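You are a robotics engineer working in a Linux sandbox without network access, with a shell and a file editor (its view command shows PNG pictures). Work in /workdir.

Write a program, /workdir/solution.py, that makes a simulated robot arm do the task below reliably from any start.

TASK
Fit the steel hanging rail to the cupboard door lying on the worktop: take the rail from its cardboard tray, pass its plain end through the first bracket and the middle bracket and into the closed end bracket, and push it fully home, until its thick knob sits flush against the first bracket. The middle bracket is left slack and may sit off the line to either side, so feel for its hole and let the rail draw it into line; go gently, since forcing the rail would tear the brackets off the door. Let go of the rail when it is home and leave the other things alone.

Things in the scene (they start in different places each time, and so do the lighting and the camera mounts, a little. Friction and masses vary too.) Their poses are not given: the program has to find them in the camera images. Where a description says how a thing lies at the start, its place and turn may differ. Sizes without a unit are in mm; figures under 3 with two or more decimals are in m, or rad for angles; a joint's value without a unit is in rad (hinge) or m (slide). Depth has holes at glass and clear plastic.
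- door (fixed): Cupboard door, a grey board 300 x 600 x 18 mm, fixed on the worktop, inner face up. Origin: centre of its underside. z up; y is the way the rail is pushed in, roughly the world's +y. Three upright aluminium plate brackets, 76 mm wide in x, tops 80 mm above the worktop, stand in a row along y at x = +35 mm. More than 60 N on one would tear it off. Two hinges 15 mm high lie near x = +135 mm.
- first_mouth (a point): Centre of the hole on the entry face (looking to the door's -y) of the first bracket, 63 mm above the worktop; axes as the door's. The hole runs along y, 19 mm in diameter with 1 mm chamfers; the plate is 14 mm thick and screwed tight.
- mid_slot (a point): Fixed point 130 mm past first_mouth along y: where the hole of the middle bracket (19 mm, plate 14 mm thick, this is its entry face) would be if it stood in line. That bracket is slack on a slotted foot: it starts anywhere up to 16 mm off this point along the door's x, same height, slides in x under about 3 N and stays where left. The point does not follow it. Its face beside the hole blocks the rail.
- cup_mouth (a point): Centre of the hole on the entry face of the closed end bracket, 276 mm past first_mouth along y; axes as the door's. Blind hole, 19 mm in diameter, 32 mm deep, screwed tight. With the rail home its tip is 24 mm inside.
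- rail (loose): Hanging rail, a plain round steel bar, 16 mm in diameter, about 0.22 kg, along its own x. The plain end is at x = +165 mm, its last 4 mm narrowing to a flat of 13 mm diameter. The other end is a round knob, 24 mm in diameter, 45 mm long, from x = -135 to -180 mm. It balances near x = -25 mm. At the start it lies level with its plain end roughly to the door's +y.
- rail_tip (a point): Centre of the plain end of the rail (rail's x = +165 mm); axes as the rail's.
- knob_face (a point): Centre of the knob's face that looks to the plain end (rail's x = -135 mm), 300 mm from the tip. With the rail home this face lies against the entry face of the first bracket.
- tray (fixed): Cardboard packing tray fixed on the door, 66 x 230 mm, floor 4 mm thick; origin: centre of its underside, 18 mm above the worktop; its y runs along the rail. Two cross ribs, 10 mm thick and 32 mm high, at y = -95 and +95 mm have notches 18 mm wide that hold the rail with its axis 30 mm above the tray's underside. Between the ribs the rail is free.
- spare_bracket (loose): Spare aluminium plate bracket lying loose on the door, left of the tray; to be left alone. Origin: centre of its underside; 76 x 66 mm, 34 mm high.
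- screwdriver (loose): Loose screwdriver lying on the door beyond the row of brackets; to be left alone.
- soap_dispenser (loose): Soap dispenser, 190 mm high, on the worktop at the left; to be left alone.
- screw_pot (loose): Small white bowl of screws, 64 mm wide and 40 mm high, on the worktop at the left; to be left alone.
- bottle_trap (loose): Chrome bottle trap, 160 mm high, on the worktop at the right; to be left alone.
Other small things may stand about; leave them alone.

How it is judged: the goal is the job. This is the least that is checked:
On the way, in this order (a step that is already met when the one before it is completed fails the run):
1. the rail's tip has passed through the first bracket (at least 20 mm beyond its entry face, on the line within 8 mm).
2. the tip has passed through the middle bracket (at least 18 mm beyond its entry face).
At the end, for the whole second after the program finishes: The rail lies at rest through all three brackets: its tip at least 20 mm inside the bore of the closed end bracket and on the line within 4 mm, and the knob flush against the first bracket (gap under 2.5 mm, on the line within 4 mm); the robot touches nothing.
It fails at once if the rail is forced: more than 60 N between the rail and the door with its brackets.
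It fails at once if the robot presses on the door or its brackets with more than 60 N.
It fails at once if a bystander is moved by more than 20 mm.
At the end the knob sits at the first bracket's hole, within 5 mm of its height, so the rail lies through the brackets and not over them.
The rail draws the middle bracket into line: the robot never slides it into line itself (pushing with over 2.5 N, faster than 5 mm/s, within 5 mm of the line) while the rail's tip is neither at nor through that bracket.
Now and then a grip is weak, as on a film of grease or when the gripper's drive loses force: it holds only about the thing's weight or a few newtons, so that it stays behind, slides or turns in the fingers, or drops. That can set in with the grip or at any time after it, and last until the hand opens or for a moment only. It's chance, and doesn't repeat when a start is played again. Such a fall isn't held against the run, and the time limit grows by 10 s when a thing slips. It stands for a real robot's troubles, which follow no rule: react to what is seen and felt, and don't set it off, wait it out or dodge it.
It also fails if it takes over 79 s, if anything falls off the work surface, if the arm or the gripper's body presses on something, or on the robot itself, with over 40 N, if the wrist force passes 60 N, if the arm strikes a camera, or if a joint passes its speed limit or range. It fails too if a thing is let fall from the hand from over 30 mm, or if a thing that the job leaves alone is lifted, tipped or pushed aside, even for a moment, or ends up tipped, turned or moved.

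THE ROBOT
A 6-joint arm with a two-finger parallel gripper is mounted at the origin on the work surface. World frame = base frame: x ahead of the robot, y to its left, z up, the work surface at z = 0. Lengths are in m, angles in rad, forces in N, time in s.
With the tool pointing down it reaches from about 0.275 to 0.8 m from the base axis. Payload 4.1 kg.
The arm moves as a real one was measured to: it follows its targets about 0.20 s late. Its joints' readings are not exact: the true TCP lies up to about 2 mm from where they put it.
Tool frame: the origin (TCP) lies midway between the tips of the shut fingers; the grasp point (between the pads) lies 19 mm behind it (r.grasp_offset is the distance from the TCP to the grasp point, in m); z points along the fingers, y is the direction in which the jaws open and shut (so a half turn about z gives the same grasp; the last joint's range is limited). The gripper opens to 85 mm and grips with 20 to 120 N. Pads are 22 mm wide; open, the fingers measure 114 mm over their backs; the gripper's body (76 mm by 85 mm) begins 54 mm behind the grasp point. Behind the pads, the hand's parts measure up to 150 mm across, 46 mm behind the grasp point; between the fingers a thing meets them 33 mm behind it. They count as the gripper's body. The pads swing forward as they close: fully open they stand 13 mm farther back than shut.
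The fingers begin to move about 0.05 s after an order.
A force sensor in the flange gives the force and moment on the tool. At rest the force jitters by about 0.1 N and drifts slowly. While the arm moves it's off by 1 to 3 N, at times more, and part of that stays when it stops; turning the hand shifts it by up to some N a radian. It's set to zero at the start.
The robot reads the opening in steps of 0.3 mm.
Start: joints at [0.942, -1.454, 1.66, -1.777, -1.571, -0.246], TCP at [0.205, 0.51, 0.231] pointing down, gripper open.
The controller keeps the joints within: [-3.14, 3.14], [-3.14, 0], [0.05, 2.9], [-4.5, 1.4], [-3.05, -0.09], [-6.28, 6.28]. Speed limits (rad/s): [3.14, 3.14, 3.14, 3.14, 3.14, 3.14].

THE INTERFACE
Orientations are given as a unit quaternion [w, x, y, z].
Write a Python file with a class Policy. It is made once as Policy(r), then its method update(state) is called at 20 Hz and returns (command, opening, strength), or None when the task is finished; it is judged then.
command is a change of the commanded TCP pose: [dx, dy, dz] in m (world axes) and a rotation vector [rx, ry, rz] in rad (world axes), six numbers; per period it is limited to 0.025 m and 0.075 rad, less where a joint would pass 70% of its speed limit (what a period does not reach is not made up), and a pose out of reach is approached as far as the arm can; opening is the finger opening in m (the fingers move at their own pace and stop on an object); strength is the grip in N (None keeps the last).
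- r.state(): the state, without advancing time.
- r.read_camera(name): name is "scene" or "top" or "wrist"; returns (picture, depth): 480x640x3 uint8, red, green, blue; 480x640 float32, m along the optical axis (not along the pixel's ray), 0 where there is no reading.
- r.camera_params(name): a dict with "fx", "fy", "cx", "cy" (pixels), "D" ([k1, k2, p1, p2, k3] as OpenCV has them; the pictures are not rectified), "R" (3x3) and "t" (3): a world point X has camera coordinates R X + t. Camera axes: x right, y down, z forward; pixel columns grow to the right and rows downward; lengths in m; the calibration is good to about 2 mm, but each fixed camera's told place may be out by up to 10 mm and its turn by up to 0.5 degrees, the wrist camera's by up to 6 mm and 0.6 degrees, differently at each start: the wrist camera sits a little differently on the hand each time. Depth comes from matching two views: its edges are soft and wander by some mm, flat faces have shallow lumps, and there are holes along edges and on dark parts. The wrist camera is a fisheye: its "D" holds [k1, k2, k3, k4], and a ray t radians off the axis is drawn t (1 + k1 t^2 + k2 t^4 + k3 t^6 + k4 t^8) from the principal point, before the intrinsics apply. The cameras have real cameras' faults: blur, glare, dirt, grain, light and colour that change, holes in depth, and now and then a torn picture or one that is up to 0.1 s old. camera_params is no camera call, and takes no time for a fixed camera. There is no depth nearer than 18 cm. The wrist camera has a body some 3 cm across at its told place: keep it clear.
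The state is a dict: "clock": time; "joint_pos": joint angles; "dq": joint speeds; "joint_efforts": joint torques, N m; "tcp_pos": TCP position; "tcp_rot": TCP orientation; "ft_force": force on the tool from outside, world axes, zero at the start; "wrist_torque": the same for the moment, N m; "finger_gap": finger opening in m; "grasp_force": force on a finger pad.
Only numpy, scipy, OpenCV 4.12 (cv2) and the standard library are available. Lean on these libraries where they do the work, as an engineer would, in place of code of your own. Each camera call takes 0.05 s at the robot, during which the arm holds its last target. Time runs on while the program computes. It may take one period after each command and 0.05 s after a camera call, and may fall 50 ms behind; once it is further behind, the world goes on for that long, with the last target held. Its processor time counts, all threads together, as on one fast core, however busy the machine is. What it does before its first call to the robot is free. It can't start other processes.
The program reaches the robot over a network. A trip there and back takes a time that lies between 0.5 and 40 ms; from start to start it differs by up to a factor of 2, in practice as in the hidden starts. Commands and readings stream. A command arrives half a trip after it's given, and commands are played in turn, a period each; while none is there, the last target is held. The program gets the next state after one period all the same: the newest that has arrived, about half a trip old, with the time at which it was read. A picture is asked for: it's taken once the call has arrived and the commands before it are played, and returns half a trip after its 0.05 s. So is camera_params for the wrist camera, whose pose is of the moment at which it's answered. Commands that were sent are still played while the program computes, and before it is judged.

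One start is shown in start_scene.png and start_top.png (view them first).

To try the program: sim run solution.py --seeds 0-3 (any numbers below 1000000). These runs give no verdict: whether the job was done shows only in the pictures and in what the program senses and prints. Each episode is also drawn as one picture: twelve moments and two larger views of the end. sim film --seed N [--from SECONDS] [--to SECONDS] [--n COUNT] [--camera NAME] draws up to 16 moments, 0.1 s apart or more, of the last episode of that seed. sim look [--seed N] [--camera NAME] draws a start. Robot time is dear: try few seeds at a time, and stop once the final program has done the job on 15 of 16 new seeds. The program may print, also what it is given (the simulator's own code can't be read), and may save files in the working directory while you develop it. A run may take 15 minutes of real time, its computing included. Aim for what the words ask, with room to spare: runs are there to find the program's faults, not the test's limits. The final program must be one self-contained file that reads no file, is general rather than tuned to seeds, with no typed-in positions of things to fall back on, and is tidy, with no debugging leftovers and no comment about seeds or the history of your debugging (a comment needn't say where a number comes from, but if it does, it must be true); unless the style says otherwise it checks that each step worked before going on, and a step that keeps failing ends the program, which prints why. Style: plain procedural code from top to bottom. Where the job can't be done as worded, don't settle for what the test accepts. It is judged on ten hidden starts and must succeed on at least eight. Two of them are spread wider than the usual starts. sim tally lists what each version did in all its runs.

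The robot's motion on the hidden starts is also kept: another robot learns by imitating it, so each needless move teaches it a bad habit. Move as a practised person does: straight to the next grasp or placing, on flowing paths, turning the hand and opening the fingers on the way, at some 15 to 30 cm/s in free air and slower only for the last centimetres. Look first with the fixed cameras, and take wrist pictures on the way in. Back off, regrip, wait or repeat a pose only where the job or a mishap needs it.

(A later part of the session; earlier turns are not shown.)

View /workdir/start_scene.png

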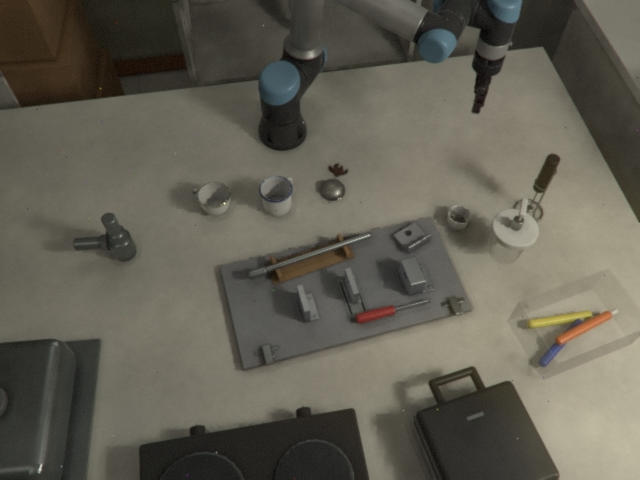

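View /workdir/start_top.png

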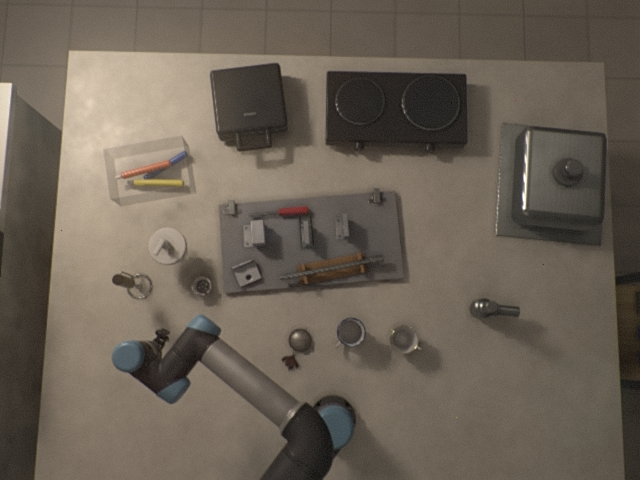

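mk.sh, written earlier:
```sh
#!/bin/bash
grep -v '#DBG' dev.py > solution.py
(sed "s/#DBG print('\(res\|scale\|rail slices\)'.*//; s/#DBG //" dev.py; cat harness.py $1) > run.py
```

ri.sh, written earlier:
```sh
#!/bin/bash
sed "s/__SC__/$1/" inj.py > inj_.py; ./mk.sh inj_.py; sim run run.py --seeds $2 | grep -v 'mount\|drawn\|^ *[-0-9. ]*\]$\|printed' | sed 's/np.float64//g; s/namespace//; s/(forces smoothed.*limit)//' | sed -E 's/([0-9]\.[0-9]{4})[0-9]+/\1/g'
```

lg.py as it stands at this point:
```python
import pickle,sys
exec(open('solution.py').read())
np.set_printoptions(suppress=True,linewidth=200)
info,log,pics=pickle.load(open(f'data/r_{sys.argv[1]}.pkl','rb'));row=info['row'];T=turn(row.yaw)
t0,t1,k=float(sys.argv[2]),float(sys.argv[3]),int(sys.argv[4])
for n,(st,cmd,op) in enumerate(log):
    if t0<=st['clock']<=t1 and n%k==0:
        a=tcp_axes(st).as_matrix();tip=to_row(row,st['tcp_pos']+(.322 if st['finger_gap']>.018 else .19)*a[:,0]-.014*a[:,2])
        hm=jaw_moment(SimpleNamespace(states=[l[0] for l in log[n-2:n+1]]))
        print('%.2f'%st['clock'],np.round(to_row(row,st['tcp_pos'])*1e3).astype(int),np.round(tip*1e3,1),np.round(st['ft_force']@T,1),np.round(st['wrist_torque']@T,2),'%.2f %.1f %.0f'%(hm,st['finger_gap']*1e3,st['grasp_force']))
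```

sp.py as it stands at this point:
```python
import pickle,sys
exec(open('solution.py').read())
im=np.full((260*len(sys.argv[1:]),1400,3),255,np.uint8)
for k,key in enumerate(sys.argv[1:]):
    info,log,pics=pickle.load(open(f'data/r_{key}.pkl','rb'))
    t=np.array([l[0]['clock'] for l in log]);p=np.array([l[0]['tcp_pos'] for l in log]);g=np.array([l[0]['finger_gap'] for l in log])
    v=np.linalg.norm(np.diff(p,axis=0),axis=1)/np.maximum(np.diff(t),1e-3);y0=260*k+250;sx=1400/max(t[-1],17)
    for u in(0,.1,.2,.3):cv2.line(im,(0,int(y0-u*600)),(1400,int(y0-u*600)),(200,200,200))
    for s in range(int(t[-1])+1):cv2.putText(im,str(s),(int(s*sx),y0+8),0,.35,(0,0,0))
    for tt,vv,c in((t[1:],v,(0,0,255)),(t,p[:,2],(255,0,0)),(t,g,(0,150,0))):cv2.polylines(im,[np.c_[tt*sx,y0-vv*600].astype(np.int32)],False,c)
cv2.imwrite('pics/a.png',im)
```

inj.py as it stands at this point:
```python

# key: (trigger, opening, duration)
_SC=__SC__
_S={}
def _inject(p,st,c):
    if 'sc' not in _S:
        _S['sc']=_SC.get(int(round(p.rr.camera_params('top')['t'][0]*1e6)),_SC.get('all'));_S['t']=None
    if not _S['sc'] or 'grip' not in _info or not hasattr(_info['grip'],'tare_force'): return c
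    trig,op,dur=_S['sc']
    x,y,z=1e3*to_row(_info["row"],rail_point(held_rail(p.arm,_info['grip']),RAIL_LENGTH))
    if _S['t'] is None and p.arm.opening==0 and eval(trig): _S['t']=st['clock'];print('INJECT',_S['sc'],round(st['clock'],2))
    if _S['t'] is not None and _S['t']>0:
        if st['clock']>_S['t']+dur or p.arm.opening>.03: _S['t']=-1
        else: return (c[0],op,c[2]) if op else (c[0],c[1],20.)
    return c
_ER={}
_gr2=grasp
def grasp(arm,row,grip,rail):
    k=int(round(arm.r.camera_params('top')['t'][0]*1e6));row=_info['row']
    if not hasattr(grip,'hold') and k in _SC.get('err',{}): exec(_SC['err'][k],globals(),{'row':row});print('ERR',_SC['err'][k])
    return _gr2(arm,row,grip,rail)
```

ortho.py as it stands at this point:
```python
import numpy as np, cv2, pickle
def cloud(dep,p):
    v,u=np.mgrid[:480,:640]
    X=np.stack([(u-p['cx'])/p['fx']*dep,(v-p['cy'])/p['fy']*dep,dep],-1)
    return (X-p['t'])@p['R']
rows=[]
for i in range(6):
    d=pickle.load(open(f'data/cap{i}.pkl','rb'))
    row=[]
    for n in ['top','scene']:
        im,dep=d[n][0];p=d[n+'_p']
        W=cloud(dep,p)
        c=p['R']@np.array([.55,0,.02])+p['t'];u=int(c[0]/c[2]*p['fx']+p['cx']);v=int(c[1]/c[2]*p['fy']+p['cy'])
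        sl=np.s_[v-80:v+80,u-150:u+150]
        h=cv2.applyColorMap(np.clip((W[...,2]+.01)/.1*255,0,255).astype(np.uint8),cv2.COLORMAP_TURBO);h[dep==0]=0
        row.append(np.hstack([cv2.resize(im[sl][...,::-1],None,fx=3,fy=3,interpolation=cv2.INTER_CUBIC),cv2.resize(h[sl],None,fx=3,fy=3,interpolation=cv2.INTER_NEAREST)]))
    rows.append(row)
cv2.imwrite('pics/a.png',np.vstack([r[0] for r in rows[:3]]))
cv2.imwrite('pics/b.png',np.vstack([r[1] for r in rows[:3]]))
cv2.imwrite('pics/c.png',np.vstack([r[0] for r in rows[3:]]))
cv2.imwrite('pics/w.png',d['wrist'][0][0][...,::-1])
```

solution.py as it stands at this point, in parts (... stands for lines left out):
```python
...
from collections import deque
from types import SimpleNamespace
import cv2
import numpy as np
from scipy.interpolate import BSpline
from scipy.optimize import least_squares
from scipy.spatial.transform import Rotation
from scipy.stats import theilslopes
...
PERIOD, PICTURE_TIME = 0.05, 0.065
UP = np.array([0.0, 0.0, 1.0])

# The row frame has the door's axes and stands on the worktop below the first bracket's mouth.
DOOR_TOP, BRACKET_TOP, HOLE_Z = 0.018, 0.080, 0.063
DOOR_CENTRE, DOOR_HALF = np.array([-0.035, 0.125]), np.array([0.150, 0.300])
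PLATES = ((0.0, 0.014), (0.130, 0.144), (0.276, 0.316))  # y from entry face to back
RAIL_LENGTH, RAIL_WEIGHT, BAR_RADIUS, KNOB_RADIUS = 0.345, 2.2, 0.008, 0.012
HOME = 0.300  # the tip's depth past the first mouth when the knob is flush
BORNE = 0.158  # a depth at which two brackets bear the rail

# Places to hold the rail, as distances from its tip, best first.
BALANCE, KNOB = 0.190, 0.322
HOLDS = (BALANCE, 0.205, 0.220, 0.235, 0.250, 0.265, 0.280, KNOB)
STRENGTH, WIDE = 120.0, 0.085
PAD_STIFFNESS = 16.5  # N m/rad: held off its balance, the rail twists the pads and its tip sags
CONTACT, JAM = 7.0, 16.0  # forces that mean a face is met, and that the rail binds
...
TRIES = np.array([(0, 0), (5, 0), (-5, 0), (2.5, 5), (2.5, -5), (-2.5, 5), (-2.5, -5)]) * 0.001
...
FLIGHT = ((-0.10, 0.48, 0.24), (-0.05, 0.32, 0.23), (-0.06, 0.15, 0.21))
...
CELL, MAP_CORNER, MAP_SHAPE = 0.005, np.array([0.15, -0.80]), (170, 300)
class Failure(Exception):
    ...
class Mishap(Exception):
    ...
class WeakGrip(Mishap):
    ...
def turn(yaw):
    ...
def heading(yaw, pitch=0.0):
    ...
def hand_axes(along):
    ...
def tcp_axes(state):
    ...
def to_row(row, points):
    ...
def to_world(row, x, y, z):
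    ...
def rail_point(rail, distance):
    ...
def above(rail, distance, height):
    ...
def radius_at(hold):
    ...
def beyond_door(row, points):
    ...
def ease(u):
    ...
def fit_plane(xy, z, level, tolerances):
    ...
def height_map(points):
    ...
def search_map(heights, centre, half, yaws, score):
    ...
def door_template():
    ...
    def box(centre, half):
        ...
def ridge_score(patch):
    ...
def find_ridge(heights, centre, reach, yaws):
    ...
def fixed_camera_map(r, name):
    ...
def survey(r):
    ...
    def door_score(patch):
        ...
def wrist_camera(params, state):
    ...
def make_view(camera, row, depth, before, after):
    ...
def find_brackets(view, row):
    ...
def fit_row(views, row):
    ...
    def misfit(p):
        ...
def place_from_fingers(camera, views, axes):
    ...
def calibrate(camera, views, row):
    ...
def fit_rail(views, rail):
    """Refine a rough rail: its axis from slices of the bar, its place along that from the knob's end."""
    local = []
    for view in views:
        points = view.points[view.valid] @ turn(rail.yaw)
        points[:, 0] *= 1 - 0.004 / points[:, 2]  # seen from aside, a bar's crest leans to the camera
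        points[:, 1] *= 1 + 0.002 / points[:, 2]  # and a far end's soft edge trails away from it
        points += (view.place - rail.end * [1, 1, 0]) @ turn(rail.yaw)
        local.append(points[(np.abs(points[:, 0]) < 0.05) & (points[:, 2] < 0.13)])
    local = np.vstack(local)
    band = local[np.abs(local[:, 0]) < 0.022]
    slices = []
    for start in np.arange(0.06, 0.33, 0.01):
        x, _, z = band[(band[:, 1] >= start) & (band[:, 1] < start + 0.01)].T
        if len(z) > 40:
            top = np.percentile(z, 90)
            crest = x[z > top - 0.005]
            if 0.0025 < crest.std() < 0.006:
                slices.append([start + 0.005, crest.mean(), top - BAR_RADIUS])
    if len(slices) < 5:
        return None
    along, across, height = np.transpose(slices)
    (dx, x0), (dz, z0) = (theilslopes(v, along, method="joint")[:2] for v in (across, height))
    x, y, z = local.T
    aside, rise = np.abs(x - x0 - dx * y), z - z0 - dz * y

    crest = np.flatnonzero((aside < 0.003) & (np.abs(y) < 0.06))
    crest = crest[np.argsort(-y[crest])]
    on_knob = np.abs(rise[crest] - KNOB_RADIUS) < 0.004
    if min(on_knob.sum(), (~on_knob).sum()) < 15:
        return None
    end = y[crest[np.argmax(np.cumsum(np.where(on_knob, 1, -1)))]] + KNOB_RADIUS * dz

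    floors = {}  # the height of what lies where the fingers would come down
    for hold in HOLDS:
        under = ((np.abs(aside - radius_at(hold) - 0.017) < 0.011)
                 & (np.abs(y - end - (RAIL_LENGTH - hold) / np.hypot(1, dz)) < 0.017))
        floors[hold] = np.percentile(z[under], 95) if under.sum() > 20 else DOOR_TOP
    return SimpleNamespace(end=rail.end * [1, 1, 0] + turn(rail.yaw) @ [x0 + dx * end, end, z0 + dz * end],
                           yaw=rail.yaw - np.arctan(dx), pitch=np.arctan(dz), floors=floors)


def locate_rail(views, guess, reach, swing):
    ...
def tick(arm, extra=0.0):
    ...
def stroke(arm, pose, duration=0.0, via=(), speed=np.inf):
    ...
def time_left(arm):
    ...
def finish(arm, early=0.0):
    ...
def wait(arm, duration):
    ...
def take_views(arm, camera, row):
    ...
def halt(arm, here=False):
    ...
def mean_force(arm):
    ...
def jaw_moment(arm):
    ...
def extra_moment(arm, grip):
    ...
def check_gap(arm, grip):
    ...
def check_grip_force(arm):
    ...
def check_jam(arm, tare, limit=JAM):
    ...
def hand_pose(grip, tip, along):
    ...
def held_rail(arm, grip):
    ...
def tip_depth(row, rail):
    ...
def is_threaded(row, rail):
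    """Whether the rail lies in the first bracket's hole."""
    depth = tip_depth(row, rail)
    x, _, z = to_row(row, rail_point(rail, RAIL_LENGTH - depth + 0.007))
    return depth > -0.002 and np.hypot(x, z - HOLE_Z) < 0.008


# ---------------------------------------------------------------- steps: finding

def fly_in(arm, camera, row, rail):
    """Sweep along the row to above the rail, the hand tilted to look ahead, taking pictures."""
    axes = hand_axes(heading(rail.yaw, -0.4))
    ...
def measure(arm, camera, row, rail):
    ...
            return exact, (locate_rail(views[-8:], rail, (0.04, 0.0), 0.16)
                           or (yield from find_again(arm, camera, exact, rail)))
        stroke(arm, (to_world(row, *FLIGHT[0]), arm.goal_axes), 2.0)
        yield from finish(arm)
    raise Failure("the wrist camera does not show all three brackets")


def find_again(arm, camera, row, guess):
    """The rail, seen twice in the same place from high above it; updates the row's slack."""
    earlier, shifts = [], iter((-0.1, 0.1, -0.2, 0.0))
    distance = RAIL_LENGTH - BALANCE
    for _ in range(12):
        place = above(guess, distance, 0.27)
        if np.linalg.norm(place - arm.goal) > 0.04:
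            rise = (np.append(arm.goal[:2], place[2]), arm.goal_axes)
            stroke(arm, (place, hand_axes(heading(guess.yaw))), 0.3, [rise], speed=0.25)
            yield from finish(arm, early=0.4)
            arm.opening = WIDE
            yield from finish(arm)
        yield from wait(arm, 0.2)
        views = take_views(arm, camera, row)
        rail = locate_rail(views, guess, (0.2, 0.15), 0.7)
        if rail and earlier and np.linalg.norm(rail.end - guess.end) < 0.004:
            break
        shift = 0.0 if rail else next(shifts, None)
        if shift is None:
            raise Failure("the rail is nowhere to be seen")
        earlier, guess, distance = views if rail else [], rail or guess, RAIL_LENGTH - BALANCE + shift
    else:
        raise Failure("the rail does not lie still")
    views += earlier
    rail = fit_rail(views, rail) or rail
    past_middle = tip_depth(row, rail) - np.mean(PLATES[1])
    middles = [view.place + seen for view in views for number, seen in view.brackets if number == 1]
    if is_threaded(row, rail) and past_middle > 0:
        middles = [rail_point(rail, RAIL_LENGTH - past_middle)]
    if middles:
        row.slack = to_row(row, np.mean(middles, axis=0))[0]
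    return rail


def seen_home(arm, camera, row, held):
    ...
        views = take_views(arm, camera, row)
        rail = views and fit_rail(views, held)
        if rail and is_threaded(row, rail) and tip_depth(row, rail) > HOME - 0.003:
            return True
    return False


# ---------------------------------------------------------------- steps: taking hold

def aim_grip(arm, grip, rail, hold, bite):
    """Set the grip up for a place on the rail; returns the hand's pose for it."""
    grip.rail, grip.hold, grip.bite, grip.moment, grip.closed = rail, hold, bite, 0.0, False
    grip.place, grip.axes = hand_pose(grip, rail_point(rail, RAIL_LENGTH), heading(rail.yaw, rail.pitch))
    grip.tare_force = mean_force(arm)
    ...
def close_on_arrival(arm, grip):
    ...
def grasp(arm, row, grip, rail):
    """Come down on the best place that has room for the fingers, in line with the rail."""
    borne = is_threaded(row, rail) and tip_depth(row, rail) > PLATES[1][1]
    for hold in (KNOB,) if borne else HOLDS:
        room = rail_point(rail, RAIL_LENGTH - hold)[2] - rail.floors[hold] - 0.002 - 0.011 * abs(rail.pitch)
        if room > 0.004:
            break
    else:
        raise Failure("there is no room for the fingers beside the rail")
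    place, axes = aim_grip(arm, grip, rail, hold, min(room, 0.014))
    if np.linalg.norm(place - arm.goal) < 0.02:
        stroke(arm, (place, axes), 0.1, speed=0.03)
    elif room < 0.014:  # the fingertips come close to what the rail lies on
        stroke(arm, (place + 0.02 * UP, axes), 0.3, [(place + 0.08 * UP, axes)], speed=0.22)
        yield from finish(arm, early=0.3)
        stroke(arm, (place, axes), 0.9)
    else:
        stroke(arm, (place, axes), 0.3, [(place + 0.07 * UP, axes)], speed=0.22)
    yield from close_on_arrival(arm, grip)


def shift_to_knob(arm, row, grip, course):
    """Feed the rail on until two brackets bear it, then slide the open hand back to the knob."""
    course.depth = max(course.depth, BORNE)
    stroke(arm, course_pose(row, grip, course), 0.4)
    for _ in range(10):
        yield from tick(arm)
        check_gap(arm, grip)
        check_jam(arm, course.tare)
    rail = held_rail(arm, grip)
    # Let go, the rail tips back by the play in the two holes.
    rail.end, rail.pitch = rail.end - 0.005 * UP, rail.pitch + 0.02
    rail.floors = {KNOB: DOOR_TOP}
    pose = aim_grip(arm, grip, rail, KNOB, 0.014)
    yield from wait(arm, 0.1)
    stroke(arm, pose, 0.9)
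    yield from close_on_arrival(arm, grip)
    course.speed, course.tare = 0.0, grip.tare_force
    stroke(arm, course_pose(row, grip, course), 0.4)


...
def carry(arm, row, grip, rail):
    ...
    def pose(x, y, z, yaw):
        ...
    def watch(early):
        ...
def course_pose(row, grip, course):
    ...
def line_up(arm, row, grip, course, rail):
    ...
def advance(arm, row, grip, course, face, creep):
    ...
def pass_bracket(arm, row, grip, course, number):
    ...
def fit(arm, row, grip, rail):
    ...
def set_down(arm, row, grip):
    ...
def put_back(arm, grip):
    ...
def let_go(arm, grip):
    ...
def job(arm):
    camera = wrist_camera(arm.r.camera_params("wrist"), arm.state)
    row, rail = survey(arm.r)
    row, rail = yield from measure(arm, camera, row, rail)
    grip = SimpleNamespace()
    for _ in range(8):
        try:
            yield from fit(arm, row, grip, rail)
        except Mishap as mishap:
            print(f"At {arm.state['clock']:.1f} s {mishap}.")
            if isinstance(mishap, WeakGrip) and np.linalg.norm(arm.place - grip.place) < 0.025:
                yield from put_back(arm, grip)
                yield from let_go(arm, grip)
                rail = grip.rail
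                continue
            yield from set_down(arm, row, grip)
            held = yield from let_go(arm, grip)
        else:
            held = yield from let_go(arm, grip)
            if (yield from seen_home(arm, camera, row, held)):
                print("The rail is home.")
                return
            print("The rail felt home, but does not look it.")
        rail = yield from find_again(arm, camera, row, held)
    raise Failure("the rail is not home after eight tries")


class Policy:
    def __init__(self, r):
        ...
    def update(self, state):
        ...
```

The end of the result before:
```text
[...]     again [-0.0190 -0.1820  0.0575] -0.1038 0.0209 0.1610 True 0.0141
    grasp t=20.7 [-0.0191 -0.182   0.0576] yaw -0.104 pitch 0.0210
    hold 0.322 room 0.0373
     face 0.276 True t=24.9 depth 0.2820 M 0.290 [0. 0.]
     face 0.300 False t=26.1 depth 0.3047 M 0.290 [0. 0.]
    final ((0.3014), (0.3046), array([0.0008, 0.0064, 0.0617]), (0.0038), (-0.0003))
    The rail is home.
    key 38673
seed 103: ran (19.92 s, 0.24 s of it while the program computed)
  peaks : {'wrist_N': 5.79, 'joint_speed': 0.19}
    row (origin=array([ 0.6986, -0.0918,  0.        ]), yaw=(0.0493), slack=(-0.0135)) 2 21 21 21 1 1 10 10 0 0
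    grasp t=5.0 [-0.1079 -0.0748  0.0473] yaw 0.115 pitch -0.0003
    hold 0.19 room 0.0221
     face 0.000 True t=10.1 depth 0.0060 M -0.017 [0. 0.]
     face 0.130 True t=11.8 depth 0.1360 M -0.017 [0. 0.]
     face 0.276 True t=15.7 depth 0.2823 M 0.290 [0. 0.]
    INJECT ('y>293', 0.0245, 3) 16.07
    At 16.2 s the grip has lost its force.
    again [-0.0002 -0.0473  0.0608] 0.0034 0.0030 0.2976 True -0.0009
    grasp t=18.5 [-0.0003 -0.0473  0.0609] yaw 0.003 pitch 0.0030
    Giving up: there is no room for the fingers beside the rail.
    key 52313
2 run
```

```bash
cd /workdir && cat > an.py <<'E'
import pickle,sys
exec(open('solution.py').read())
np.set_printoptions(suppress=True,linewidth=200,precision=4)
info,log,pics=pickle.load(open(f'data/r_{sys.argv[1]}.pkl','rb'));row=info['row'];cam=info['cam']
ims=[]
for n,(im,d),a,b in pics:
    if n!='wrist' or a['clock']<float(sys.argv[2]): continue
    v=make_view(cam,row,d,a,b)
    print(a['clock'],to_row(row,a['tcp_pos']),v is not None)
    if v is None: continue
    z=(v.points+v.place)[...,2]
    c=cv2.applyColorMap(np.clip(z/0.1*255,0,255).astype(np.uint8),cv2.COLORMAP_JET);c[~v.valid]=0
    ims.append(np.hstack([im[...,::-1],cv2.resize(c,(640,480),interpolation=0)]))
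cv2.imwrite('pics/a.png',np.vstack(ims[:3]))
E
python3 an.py 38673 18
```

View /workdir/pics/a.png

```text
20.4 [-0.0026 -0.0175  0.2696] True
20.6667 [-0.0024 -0.0148  0.27  ] True
27.225 [ 0.0002 -0.0203  0.1499] True
```

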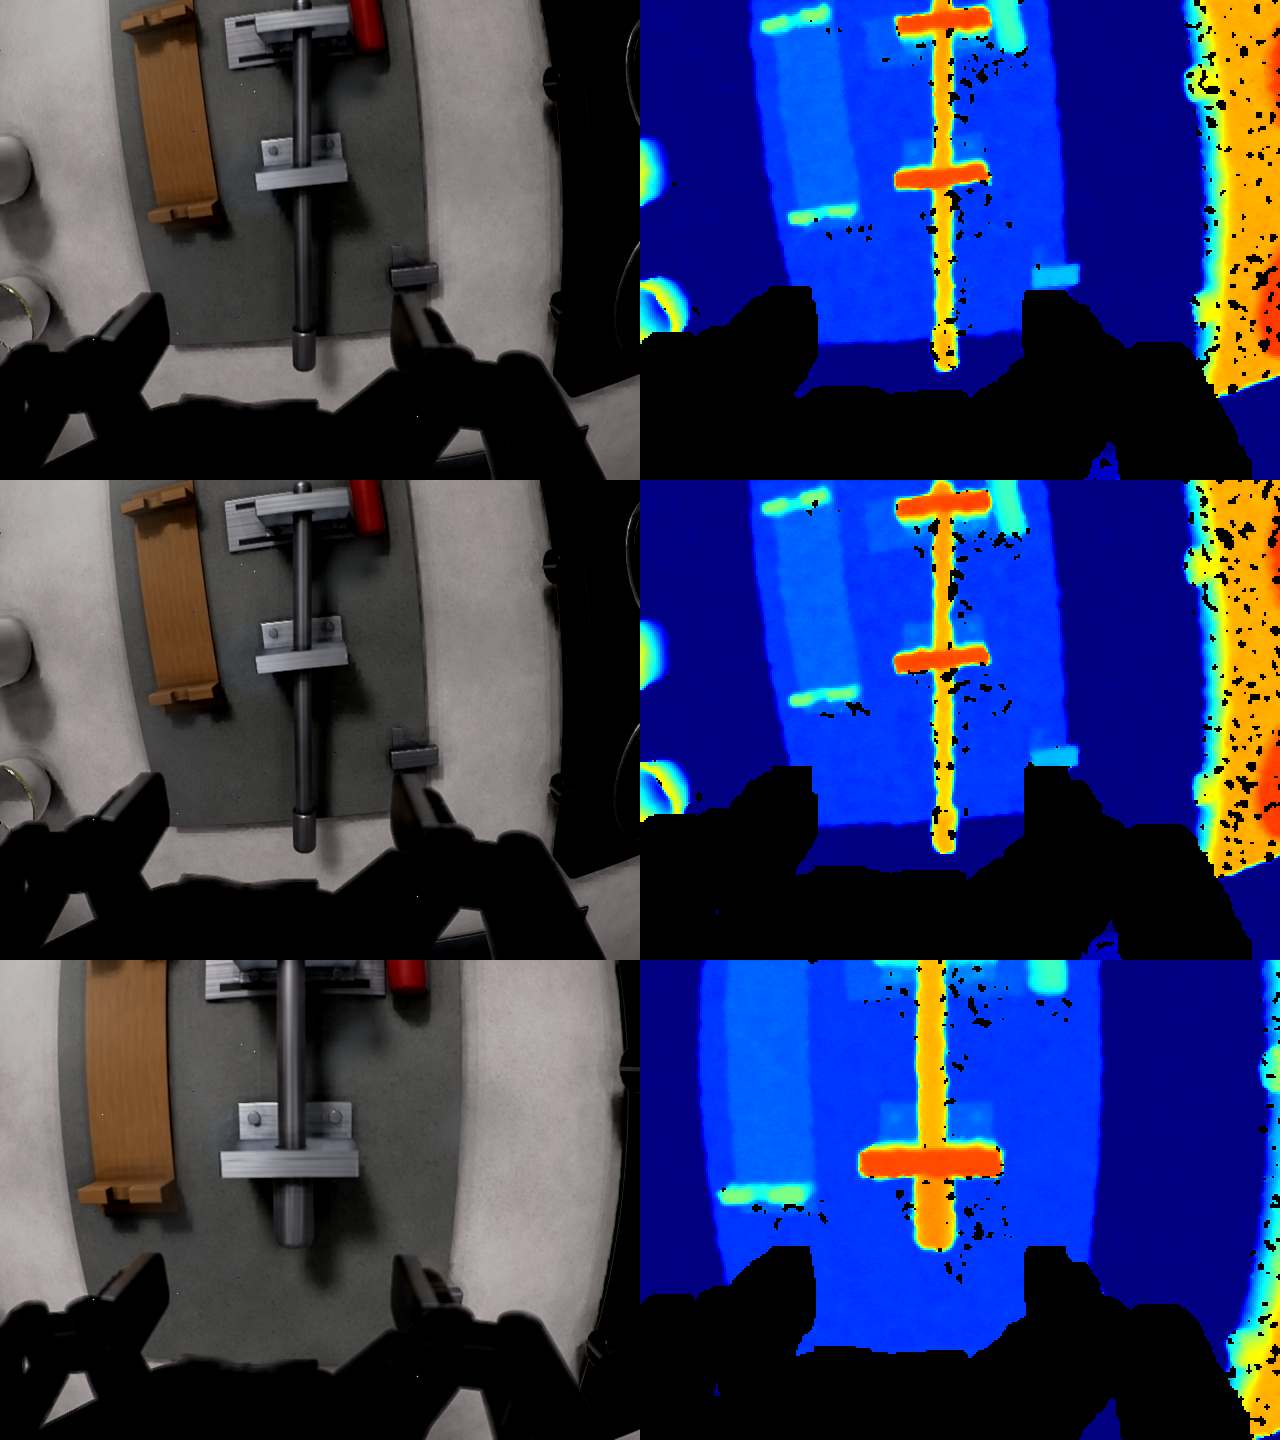

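```bash
cd /workdir && cp dev.py dev_v2.py && python3 - <<'E'
s=open('dev.py').read()
def rep(a,b):
    global s
    assert s.count(a)==1,a
    s=s.replace(a,b)
rep("crest = np.flatnonzero((aside < 0.003) & (np.abs(y) < 0.06))","crest = np.flatnonzero((aside < 0.003) & (y > -0.14) & (y < 0.06))")
rep('''np.hypot(x, z - HOLE_Z) < 0.008

''','''np.hypot(x, z - HOLE_Z) < 0.008


def is_borne(row, rail):
    """Whether the rail lies through the first two brackets."""
    return is_threaded(row, rail) and tip_depth(row, rail) > PLATES[1][1]

''')
a=s.index("def find_again"); b=s.index("# ---------------------------------------------------------------- steps: taking hold")
s=s[:a]+'''def update_slack(row, rail, views):
    """Note where the middle bracket now stands: on the rail, or else where it is seen."""
    past_middle = tip_depth(row, rail) - np.mean(PLATES[1])
    middles = [view.place + seen for view in views for number, seen in view.brackets if number == 1]
    if is_threaded(row, rail) and past_middle > 0:
        middles = [rail_point(rail, RAIL_LENGTH - past_middle)]
    if middles:
        row.slack = to_row(row, np.mean(middles, axis=0))[0]
    #DBG print('again',to_row(row,rail.end),rail.yaw-row.yaw,rail.pitch,tip_depth(row,rail),is_threaded(row,rail),row.slack)


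def find_again(arm, camera, row, guess):
    """The rail, seen twice in the same place from high above it."""
    earlier, shifts, shift = [], iter((-0.1, 0.1, -0.2, 0.0)), 0.0
    for _ in range(12):
        place = above(guess, 0.135 + shift, 0.27)
        if np.linalg.norm(place - arm.goal) > 0.04:
            rise = (np.append(arm.goal[:2], place[2]), arm.goal_axes)
            stroke(arm, (place, hand_axes(heading(guess.yaw))), 0.3, [rise], speed=0.25)
            yield from finish(arm, early=0.4)
            arm.opening = WIDE
            yield from finish(arm)
        yield from wait(arm, 0.2)
        views = take_views(arm, camera, row)
        rail = locate_rail(views, guess, (0.2, 0.15), 0.7)
        if rail and earlier and np.linalg.norm(rail.end - guess.end) < 0.004:
            rail = fit_rail(views + earlier, rail) or rail
            update_slack(row, rail, views + earlier)
            return rail
        shift = 0.0 if rail else next(shifts, None)
        if shift is None:
            raise Failure("the rail is nowhere to be seen")
        earlier, guess = views if rail else [], rail or guess
    raise Failure("the rail does not lie still")


def look_at_knob(arm, camera, row, held, expected):
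    """Rise from the knob and see how the rail lies in the brackets; None if it is not seen there.

    The picture is taken again if it shows the tip short of the expected depth.
    """
    stroke(arm, (above(held, 0.02, 0.155), arm.goal_axes), 0.8)
    yield from finish(arm, early=0.3)
    arm.opening = WIDE
    yield from finish(arm)
    seen = None
    for _ in range(3):
        yield from wait(arm, 0.15)
        views = take_views(arm, camera, row)
        rail = views and fit_rail(views, held)
        #DBG print('final',rail and (tip_depth(row,rail),tip_depth(row,held),to_row(row,rail_point(rail,.05)),rail.yaw-row.yaw,rail.pitch))
        if rail and is_borne(row, rail):
            seen = rail
            update_slack(row, rail, views)
            if tip_depth(row, rail) > expected:
                break
    return seen


'''+s[b:]
rep('''    borne = is_threaded(row, rail) and tip_depth(row, rail) > PLATES[1][1]
    for hold in (KNOB,) if borne else HOLDS:
        room = rail_point(rail, RAIL_LENGTH - hold)[2] - rail.floors[hold] - 0.002 - 0.011 * abs(rail.pitch)
''','''    floors = {KNOB: DOOR_TOP} if is_borne(row, rail) else rail.floors
    for hold, floor in floors.items():
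        room = rail_point(rail, RAIL_LENGTH - hold)[2] - floor - 0.002 - 0.011 * abs(rail.pitch)
''')
rep("    rail.floors = {KNOB: DOOR_TOP}\n","")
a=s.index("    for _ in range(8):\n        try"); b=s.index('    raise Failure("the rail is not home after')
s=s[:a]+'''    for _ in range(8):
        felt_home = False
        try:
            yield from fit(arm, row, grip, rail)
            felt_home = True
        except Mishap as mishap:
            print(f"At {arm.state['clock']:.1f} s {mishap}.")
            if isinstance(mishap, WeakGrip) and np.linalg.norm(arm.place - grip.place) < 0.025:
                yield from put_back(arm, grip)
                yield from let_go(arm, grip)
                rail = grip.rail
                continue
            yield from set_down(arm, row, grip)
        held = yield from let_go(arm, grip)
        rail = None
        if is_borne(row, held):
            rail = yield from look_at_knob(arm, camera, row, held, LOOKS_HOME if felt_home else 0.0)
        if felt_home:
            if rail and tip_depth(row, rail) > LOOKS_HOME:
                print("The rail is home.")
                return
            print("The rail felt home, but does not look it.")
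        rail = rail or (yield from find_again(arm, camera, row, held))
'''+s[b:]
rep("BORNE = 0.158","LOOKS_HOME = 0.297  # the least depth that the camera may show for it\nBORNE = 0.158")
open('dev.py','w').write(s)
s=open('inj.py').read()
s=s.replace("    if _S['t'] is None and p.arm","    knob=_info['grip'].hold>.3\n    if _S['t'] is None and p.arm")
open('inj.py','w').write(s)
E
./ri.sh "{38673:('y>185 and knob',.0245,3),52313:('y>293',.0245,3)}" 102-103
```

```text
seed 102: ran (23.69 s, 0.16 s of it while the program computed)
  peaks : {'wrist_N': 14.4, 'joint_speed': 0.19}
    row (origin=array([ 0.6422, -0.1363,  0.        ]), yaw=(-0.0635), slack=(0.0154)) 2 2 2 21 1 1 10 10 0 0
    grasp t=5.0 [-0.1183 -0.1088  0.0477] yaw 0.019 pitch -0.0002
    hold 0.19 room 0.0224
     face 0.000 True t=10.0 depth 0.0060 M -0.011 [0. 0.]
     face 0.130 True t=11.8 depth 0.1368 M -0.011 [0. 0.]
    INJECT ('y>185 and knob', 0.0245, 3) 14.42
    At 14.5 s the grip has lost its force.
    final ((0.2371), (0.2298), array([-0.0012, -0.0578,  0.0614]), (-0.0132), (-0.0007))
    again [-0.0019 -0.1078  0.0614] -0.0132 -0.0007 0.2371 True 0.0013
    grasp t=15.8 [-0.0019 -0.1078  0.0615] yaw -0.013 pitch -0.0007
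    hold 0.322 room 0.0415
    At 17.7 s the grip has lost its force.
    grasp t=18.2 [-0.0019 -0.1078  0.0615] yaw -0.013 pitch -0.0007
    hold 0.322 room 0.0415
     face 0.276 True t=20.1 depth 0.2828 M 0.290 [0. 0.]
     face 0.300 False t=21.2 depth 0.3031 M 0.290 [0. 0.]
    final ((0.3022), (0.3031), array([0.0010, 0.0072  , 0.0619]), (0.0111), (-0.0023))
    again [ 0.0016 -0.0427  0.0620] 0.0111 -0.0023 0.3022 True -0.0003
    The rail is home.
    key 38673
seed 103: ran (22.45 s, 0.17 s of it while the program computed)
  peaks : {'wrist_N': 12.86, 'joint_speed': 0.18}
    row (origin=array([ 0.6988, -0.0921,  0.        ]), yaw=(0.0486), slack=(-0.0136)) 2 21 2 210 1 1 10 10 10 0
    grasp t=5.0 [-0.1078 -0.0736  0.0474] yaw 0.117 pitch -0.0004
    hold 0.19 room 0.0221
     face 0.000 True t=10.1 depth 0.0061 M -0.017 [0. 0.]
     face 0.130 True t=11.8 depth 0.1360 M -0.017 [0. 0.]
     face 0.276 True t=15.7 depth 0.2823 M 0.290 [0. 0.]
    INJECT ('y>293', 0.0245, 3) 16.07
    At 16.2 s the grip has lost its force.
    final ((0.2955), (0.2986), array([-3.7023e-06,  5.2369e-04,  6.1189e-02]), (0.0031), (0.0016))
    again [ 0.0001 -0.0494  0.0611] 0.0031 0.0016 0.2955 True -0.0004
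    grasp t=17.5 [ 0.0002 -0.0495  0.0611] yaw 0.003 pitch 0.0016
    hold 0.322 room 0.0411
     face 0.300 False t=20.0 depth 0.3010 M 0.290 [0. 0.]
    final ((0.3001), (0.3009), array([-0.0005,  0.0051,  0.0613]), (-0.0008), (-0.0013))
    again [-0.0005 -0.0448  0.0614 ] -0.0008 -0.0013 0.3001 True -0.0004
    The rail is home.
    key 52313
2 run
```

```bash
cd /workdir && ./mk.sh && awk 'length>112' solution.py; md5sum solution.py; sim run solution.py --seeds 104-107
```

```text
e5f232992109ebc21c3a6510abcfd768  solution.py
seed 104: ran (18.66 s, 0.06 s of it while the program computed)
  peaks (forces smoothed over 0.04 s; joint_speed as a share of its limit): {'wrist_N': 11.15, 'joint_speed': 0.18}
  printed:
    The rail is home.
seed 105: ran (18.43 s, 0.12 s of it while the program computed)
  peaks (forces smoothed over 0.04 s; joint_speed as a share of its limit): {'wrist_N': 12.1, 'joint_speed': 0.22}
  printed:
    The rail is home.
seed 106: ran (18.42 s, 0.06 s of it while the program computed)
  peaks (forces smoothed over 0.04 s; joint_speed as a share of its limit): {'wrist_N': 13.3, 'joint_speed': 0.19}
  printed:
    The rail is home.
seed 107: ran (18.87 s, 0.11 s of it while the program computed)
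  peaks (forces smoothed over 0.04 s; joint_speed as a share of its limit): {'wrist_N': 11.06, 'joint_speed': 0.22}
  printed:
    The rail is home.
seed 104 drawn, picture: /workdir/pics/film_108_104.png
seed 105 drawn, picture: /workdir/pics/film_108_105.png
seed 106 drawn, picture: /workdir/pics/film_108_106.png
seed 107 drawn, picture: /workdir/pics/film_108_107.png
4 run
```

```bash
cd /workdir && sim run solution.py --seeds 108-111 | sed 's/(forces smoothed.*limit)//'
```

```text
seed 108: ran (18.85 s, 0.11 s of it while the program computed)
  peaks : {'wrist_N': 11.81, 'joint_speed': 0.19}
  printed:
    The rail is home.
seed 109: ran (18.42 s, 0.11 s of it while the program computed)
  peaks : {'wrist_N': 10.89, 'joint_speed': 0.19}
  printed:
    The rail is home.
seed 110: ran (18.71 s, 0.06 s of it while the program computed)
  peaks : {'wrist_N': 10.84, 'joint_speed': 0.18}
  printed:
    The rail is home.
seed 111: ran (18.5 s, 0.05 s of it while the program computed)
  peaks : {'wrist_N': 12.92, 'joint_speed': 0.19}
  printed:
    The rail is home.
seed 108 drawn, picture: /workdir/pics/film_112_108.png
seed 109 drawn, picture: /workdir/pics/film_112_109.png
seed 110 drawn, picture: /workdir/pics/film_112_110.png
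seed 111 drawn, picture: /workdir/pics/film_112_111.png
4 run
```

```bash
cd /workdir && sim run solution.py --seeds 112-115 | sed 's/(forces smoothed.*limit)//'
```

```text
seed 112: ran (19.27 s, 0.06 s of it while the program computed)
  peaks : {'wrist_N': 12.49, 'joint_speed': 0.23}
  printed:
    The rail is home.
seed 113: ran (18.43 s, 0.11 s of it while the program computed)
  peaks : {'wrist_N': 11.95, 'joint_speed': 0.21}
  printed:
    The rail is home.
seed 114: ran (17.98 s, 0.06 s of it while the program computed)
  peaks : {'wrist_N': 11.81, 'joint_speed': 0.19}
  printed:
    The rail is home.
seed 115: ran (18.82 s, 0.05 s of it while the program computed)
  peaks : {'wrist_N': 12.6, 'joint_speed': 0.19}
  printed:
    The rail is home.
seed 112 drawn, picture: /workdir/pics/film_116_112.png
seed 113 drawn, picture: /workdir/pics/film_116_113.png
seed 114 drawn, picture: /workdir/pics/film_116_114.png
seed 115 drawn, picture: /workdir/pics/film_116_115.png
4 run
```

```bash
cd /workdir && sim run solution.py --seeds 116-119 | sed 's/(forces smoothed.*limit)//'
```

```text
seed 116: ran (18.58 s, 0.1 s of it while the program computed)
  peaks : {'wrist_N': 11.18, 'joint_speed': 0.27}
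  printed:
    The rail is home.
seed 117: ran (18.29 s, 0.05 s of it while the program computed)
  peaks : {'wrist_N': 14.42, 'joint_speed': 0.21}
  printed:
    The rail is home.
seed 118: ran (18.67 s, 0.06 s of it while the program computed)
  peaks : {'wrist_N': 14.05, 'joint_speed': 0.21}
  printed:
    The rail is home.
seed 119: ran (18.77 s, 0.1 s of it while the program computed)
  peaks : {'wrist_N': 12.64, 'joint_speed': 0.21}
  printed:
    The rail is home.
seed 116 drawn, picture: /workdir/pics/film_120_116.png
seed 117 drawn, picture: /workdir/pics/film_120_117.png
seed 118 drawn, picture: /workdir/pics/film_120_118.png
seed 119 drawn, picture: /workdir/pics/film_120_119.png
4 run
```

```bash
cd /workdir && python3 - <<'E'
import cv2,glob,numpy as np
W=[];S=[]
for s in range(104,120):
    im=cv2.imread(glob.glob(f'pics/film_*_{s}.png')[0])
    w=im[675:1025,130:470].copy();cv2.putText(w,str(s),(5,345),0,.6,(0,255,255),2);W.append(w)
    a,b=im[0:225,0:300],im[450:675,900:1200]
    ga,gb=[cv2.cvtColor(x,cv2.COLOR_BGR2GRAY) for x in (a,b)]
    gb=np.clip(gb*(np.median(ga)/np.median(gb)),0,255).astype(np.uint8)
    S.append(cv2.resize(np.dstack([ga,ga,gb]),(400,300)))
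g=lambda L:np.vstack([np.hstack(L[i:i+4]) for i in range(0,16,4)])
cv2.imwrite('pics/a.png',g(W));cv2.imwrite('pics/b.png',g(S))
E
sim tally | tail -15
```

View /workdir/pics/a.png

View /workdir/pics/b.png

```text
versions 1-7: 28 runs
version 8, run.py: 6 runs, on seeds 0-5; peak wrist force 18 N, highest fall 0 mm, largest shift of a thing to be left alone 0 mm
version 9, sv.py: 30 runs, on seeds 10-39; peak wrist force 0 N, highest fall 0 mm, largest shift of a thing to be left alone 0 mm
version 10, sv.py: 9 runs, on seeds 11,20,22,25,27-29,36-37; peak wrist force 0 N, highest fall 0 mm, largest shift of a thing to be left alone 0 mm
version 11, run.py: 4 runs, on seeds 0-1,20,25; peak wrist force 24 N, highest fall 0 mm, largest shift of a thing to be left alone 0 mm
version 12, run.py: 8 runs, on seeds 10-17; peak wrist force 15 N, highest fall 0 mm, largest shift of a thing to be left alone 0 mm
version 13, run.py: 9 runs, on seeds 10-17,20; peak wrist force 18 N, highest fall 26 mm, largest shift of a thing to be left alone 0 mm
version 14, solution.py: 4 runs, on seeds 100-103; peak wrist force 13 N, highest fall 0 mm, largest shift of a thing to be left alone 0 mm
version 15, run.py: 1 runs, on seeds 102; peak wrist force 12 N, highest fall 0 mm, largest shift of a thing to be left alone 0 mm
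version 16, run.py: 1 runs, on seeds 103; peak wrist force 10 N, highest fall 0 mm, largest shift of a thing to be left alone 0 mm
version 17, run.py: 2 runs, on seeds 102-103; peak wrist force 12 N, highest fall 0 mm, largest shift of a thing to be left alone 0 mm
version 18, run.py: 2 runs, on seeds 102-103; peak wrist force 14 N, highest fall 0 mm, largest shift of a thing to be left alone 0 mm
version 19, solution.py as it stands: 16 runs, on seeds 104-119; peak wrist force 14 N, highest fall 0 mm, largest shift of a thing to be left alone 0 mm
```

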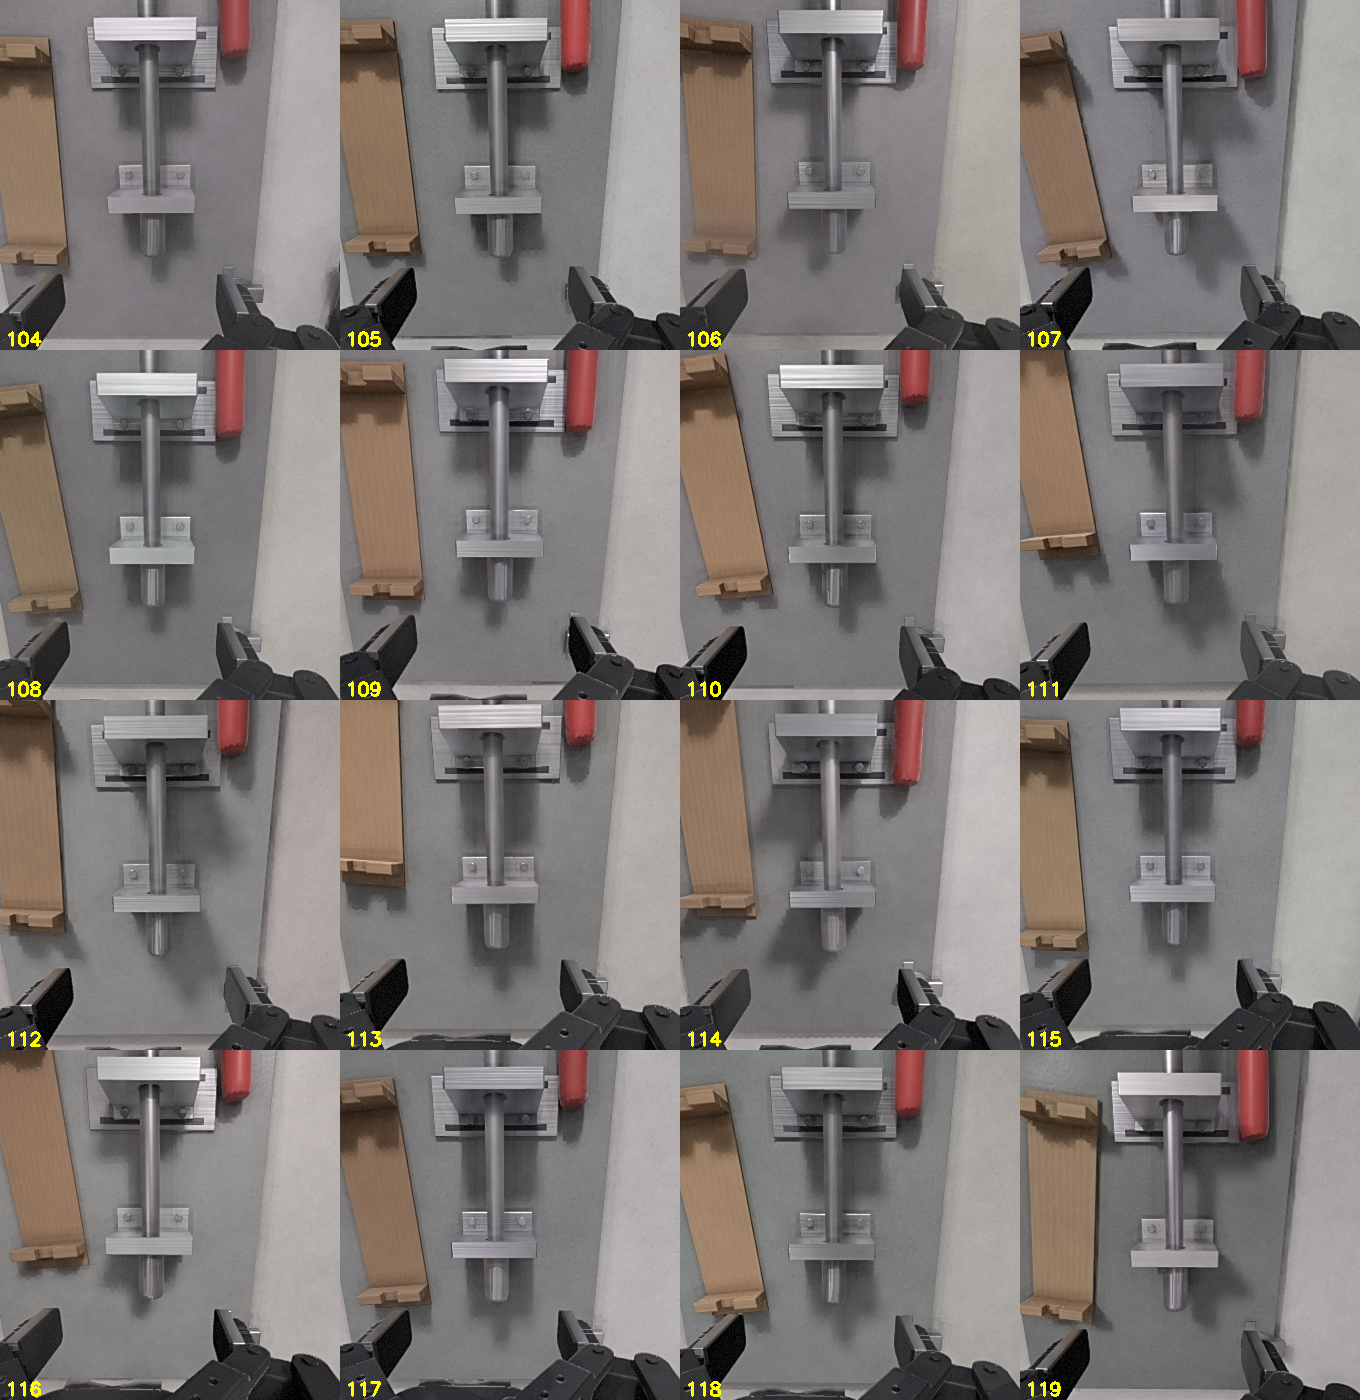

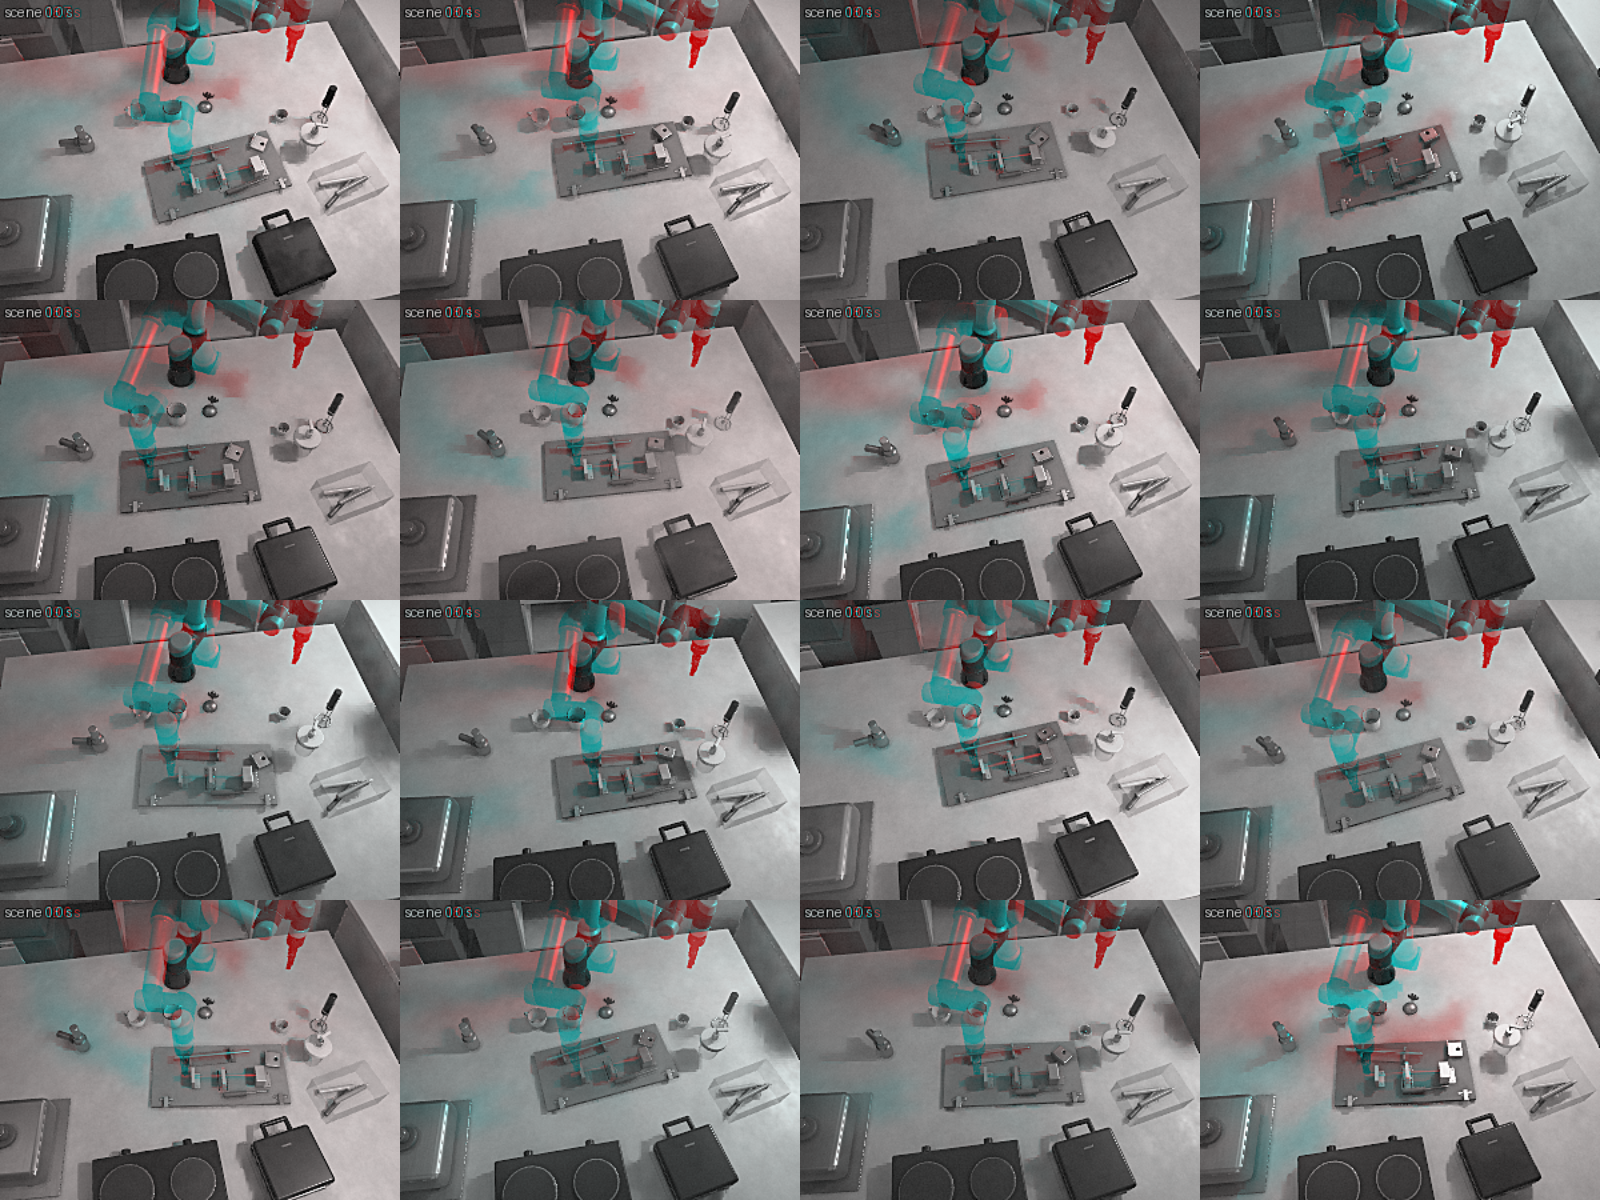

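```bash
cd /workdir && cat > an2.py <<'E'
import pickle,sys,glob
exec(open('solution.py').read())
np.set_printoptions(suppress=True,linewidth=200,precision=4)
rng=np.random.default_rng(0);real_views=take_views
for f in sorted(glob.glob('data/r_*.pkl')):
    try:
        info,log,pics=pickle.load(open(f,'rb'));row=info['row'];cam=info['cam']
    except Exception as e: continue
    hi=[(d,a,b) for n,(im,d),a,b in pics if n=='wrist' and a['clock']>6 and abs(a['tcp_pos'][2]-.27)<.005]
    if len(hi)<2: continue
    d,a,b=hi[-1];v=make_view(cam,row,d,a,b)
    al=tcp_axes(a).apply([1,0,0]);yaw=np.arctan2(-al[0],al[1])
    g=SimpleNamespace(end=a['tcp_pos']*[1,1,0]-heading(yaw)*.155+.05*UP,yaw=yaw,pitch=0.)
    ref=locate_rail([v],g,(.2,.15),.7)
    if not ref: print(f,'no ref');continue
    out=[]
    for crop in (0,20,40,60):   # mm of the far end hidden, as from further back
        e=[]
        for d,a,b in hi[-2:]:
            v=make_view(cam,row,d,a,b)
            y=(v.points+v.place-ref.end)@heading(ref.yaw)
            ahead=(v.points+v.place-a['tcp_pos'])@heading(yaw)
            v.valid&=ahead<.18-crop/1e3
            r=locate_rail([v],g,(.2,.15),.7)
            e.append(round(1e3*np.linalg.norm(r.end-ref.end),1) if r else None)
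        out.append(e)
    # the whole step against a stand-in arm
    it=iter(hi[-2:]*8)
    def take_views(arm,camera,row):
        d,a,b=next(it);return [make_view(cam,row,d,a,b)]
    p=Policy(SimpleNamespace(state=lambda:log[0][0]));gen=find_again(p.arm,cam,row,g)
    try:
        while True: next(gen)
    except StopIteration as s: res='step ok %.1f mm'%(1e3*np.linalg.norm(s.value.end-ref.end))
    print(f,'depth %.3f'%tip_depth(row,ref),is_threaded(row,ref),str(out).replace('np.float64',''),res)
E
python3 an2.py
```

```text
data/r_14911.pkl depth 0.171 False [[(2.6), (0.0)], [(2.6), (0.2)], [None, None], [None, None]] step ok 2.6 mm
data/r_18570.pkl depth 0.253 True [[(1.0), (0.0)], [(1.0), (0.0)], [(1.0), (0.1)], [(1.4), (0.4)]] step ok 1.1 mm
data/r_29852.pkl depth 0.291 False [[(2.6), (0.0)], [(2.6), (0.4)], [(2.5), (0.5)], [None, None]] step ok 0.3 mm
data/r_32492.pkl depth -0.022 False [[(0.7), (0.1)], [(1.1), (0.5)], [(0.7), (0.8)], [None, None]] step ok 0.3 mm
data/r_38241.pkl depth 0.251 False [[(2.6), (0.0)], [(2.6), (1.5)], [(2.6), (1.5)], [None, None]] step ok 0.2 mm
data/r_4298.pkl depth -0.025 False [[(1.3), (0.2)], [(1.5), (0.2)], [(1.6), (0.2)], [(1.6), (0.2)]] step ok 1.5 mm
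data/r_46036.pkl depth 0.082 False [[(1.2), (0.0)], [(1.3), (0.0)], [(1.2), (0.1)], [(1.1), (0.2)]] step ok 1.1 mm
data/r_47167.pkl depth 0.082 True [[(1.2), (0.0)], [(1.4), (0.0)], [(1.3), (0.1)], [(1.4), (0.1)]] step ok 1.1 mm
data/r_48108.pkl depth 0.056 False [[(2.9), (0.0)], [(0.4), (0.5)], [(0.5), (0.8)], [None, None]] step ok 0.3 mm
data/r_60156.pkl depth 0.195 False [[(3.6), (0.0)], [(3.6), (0.2)], [(3.6), (0.7)], [(3.5), (0.9)]] step ok 0.3 mm
```

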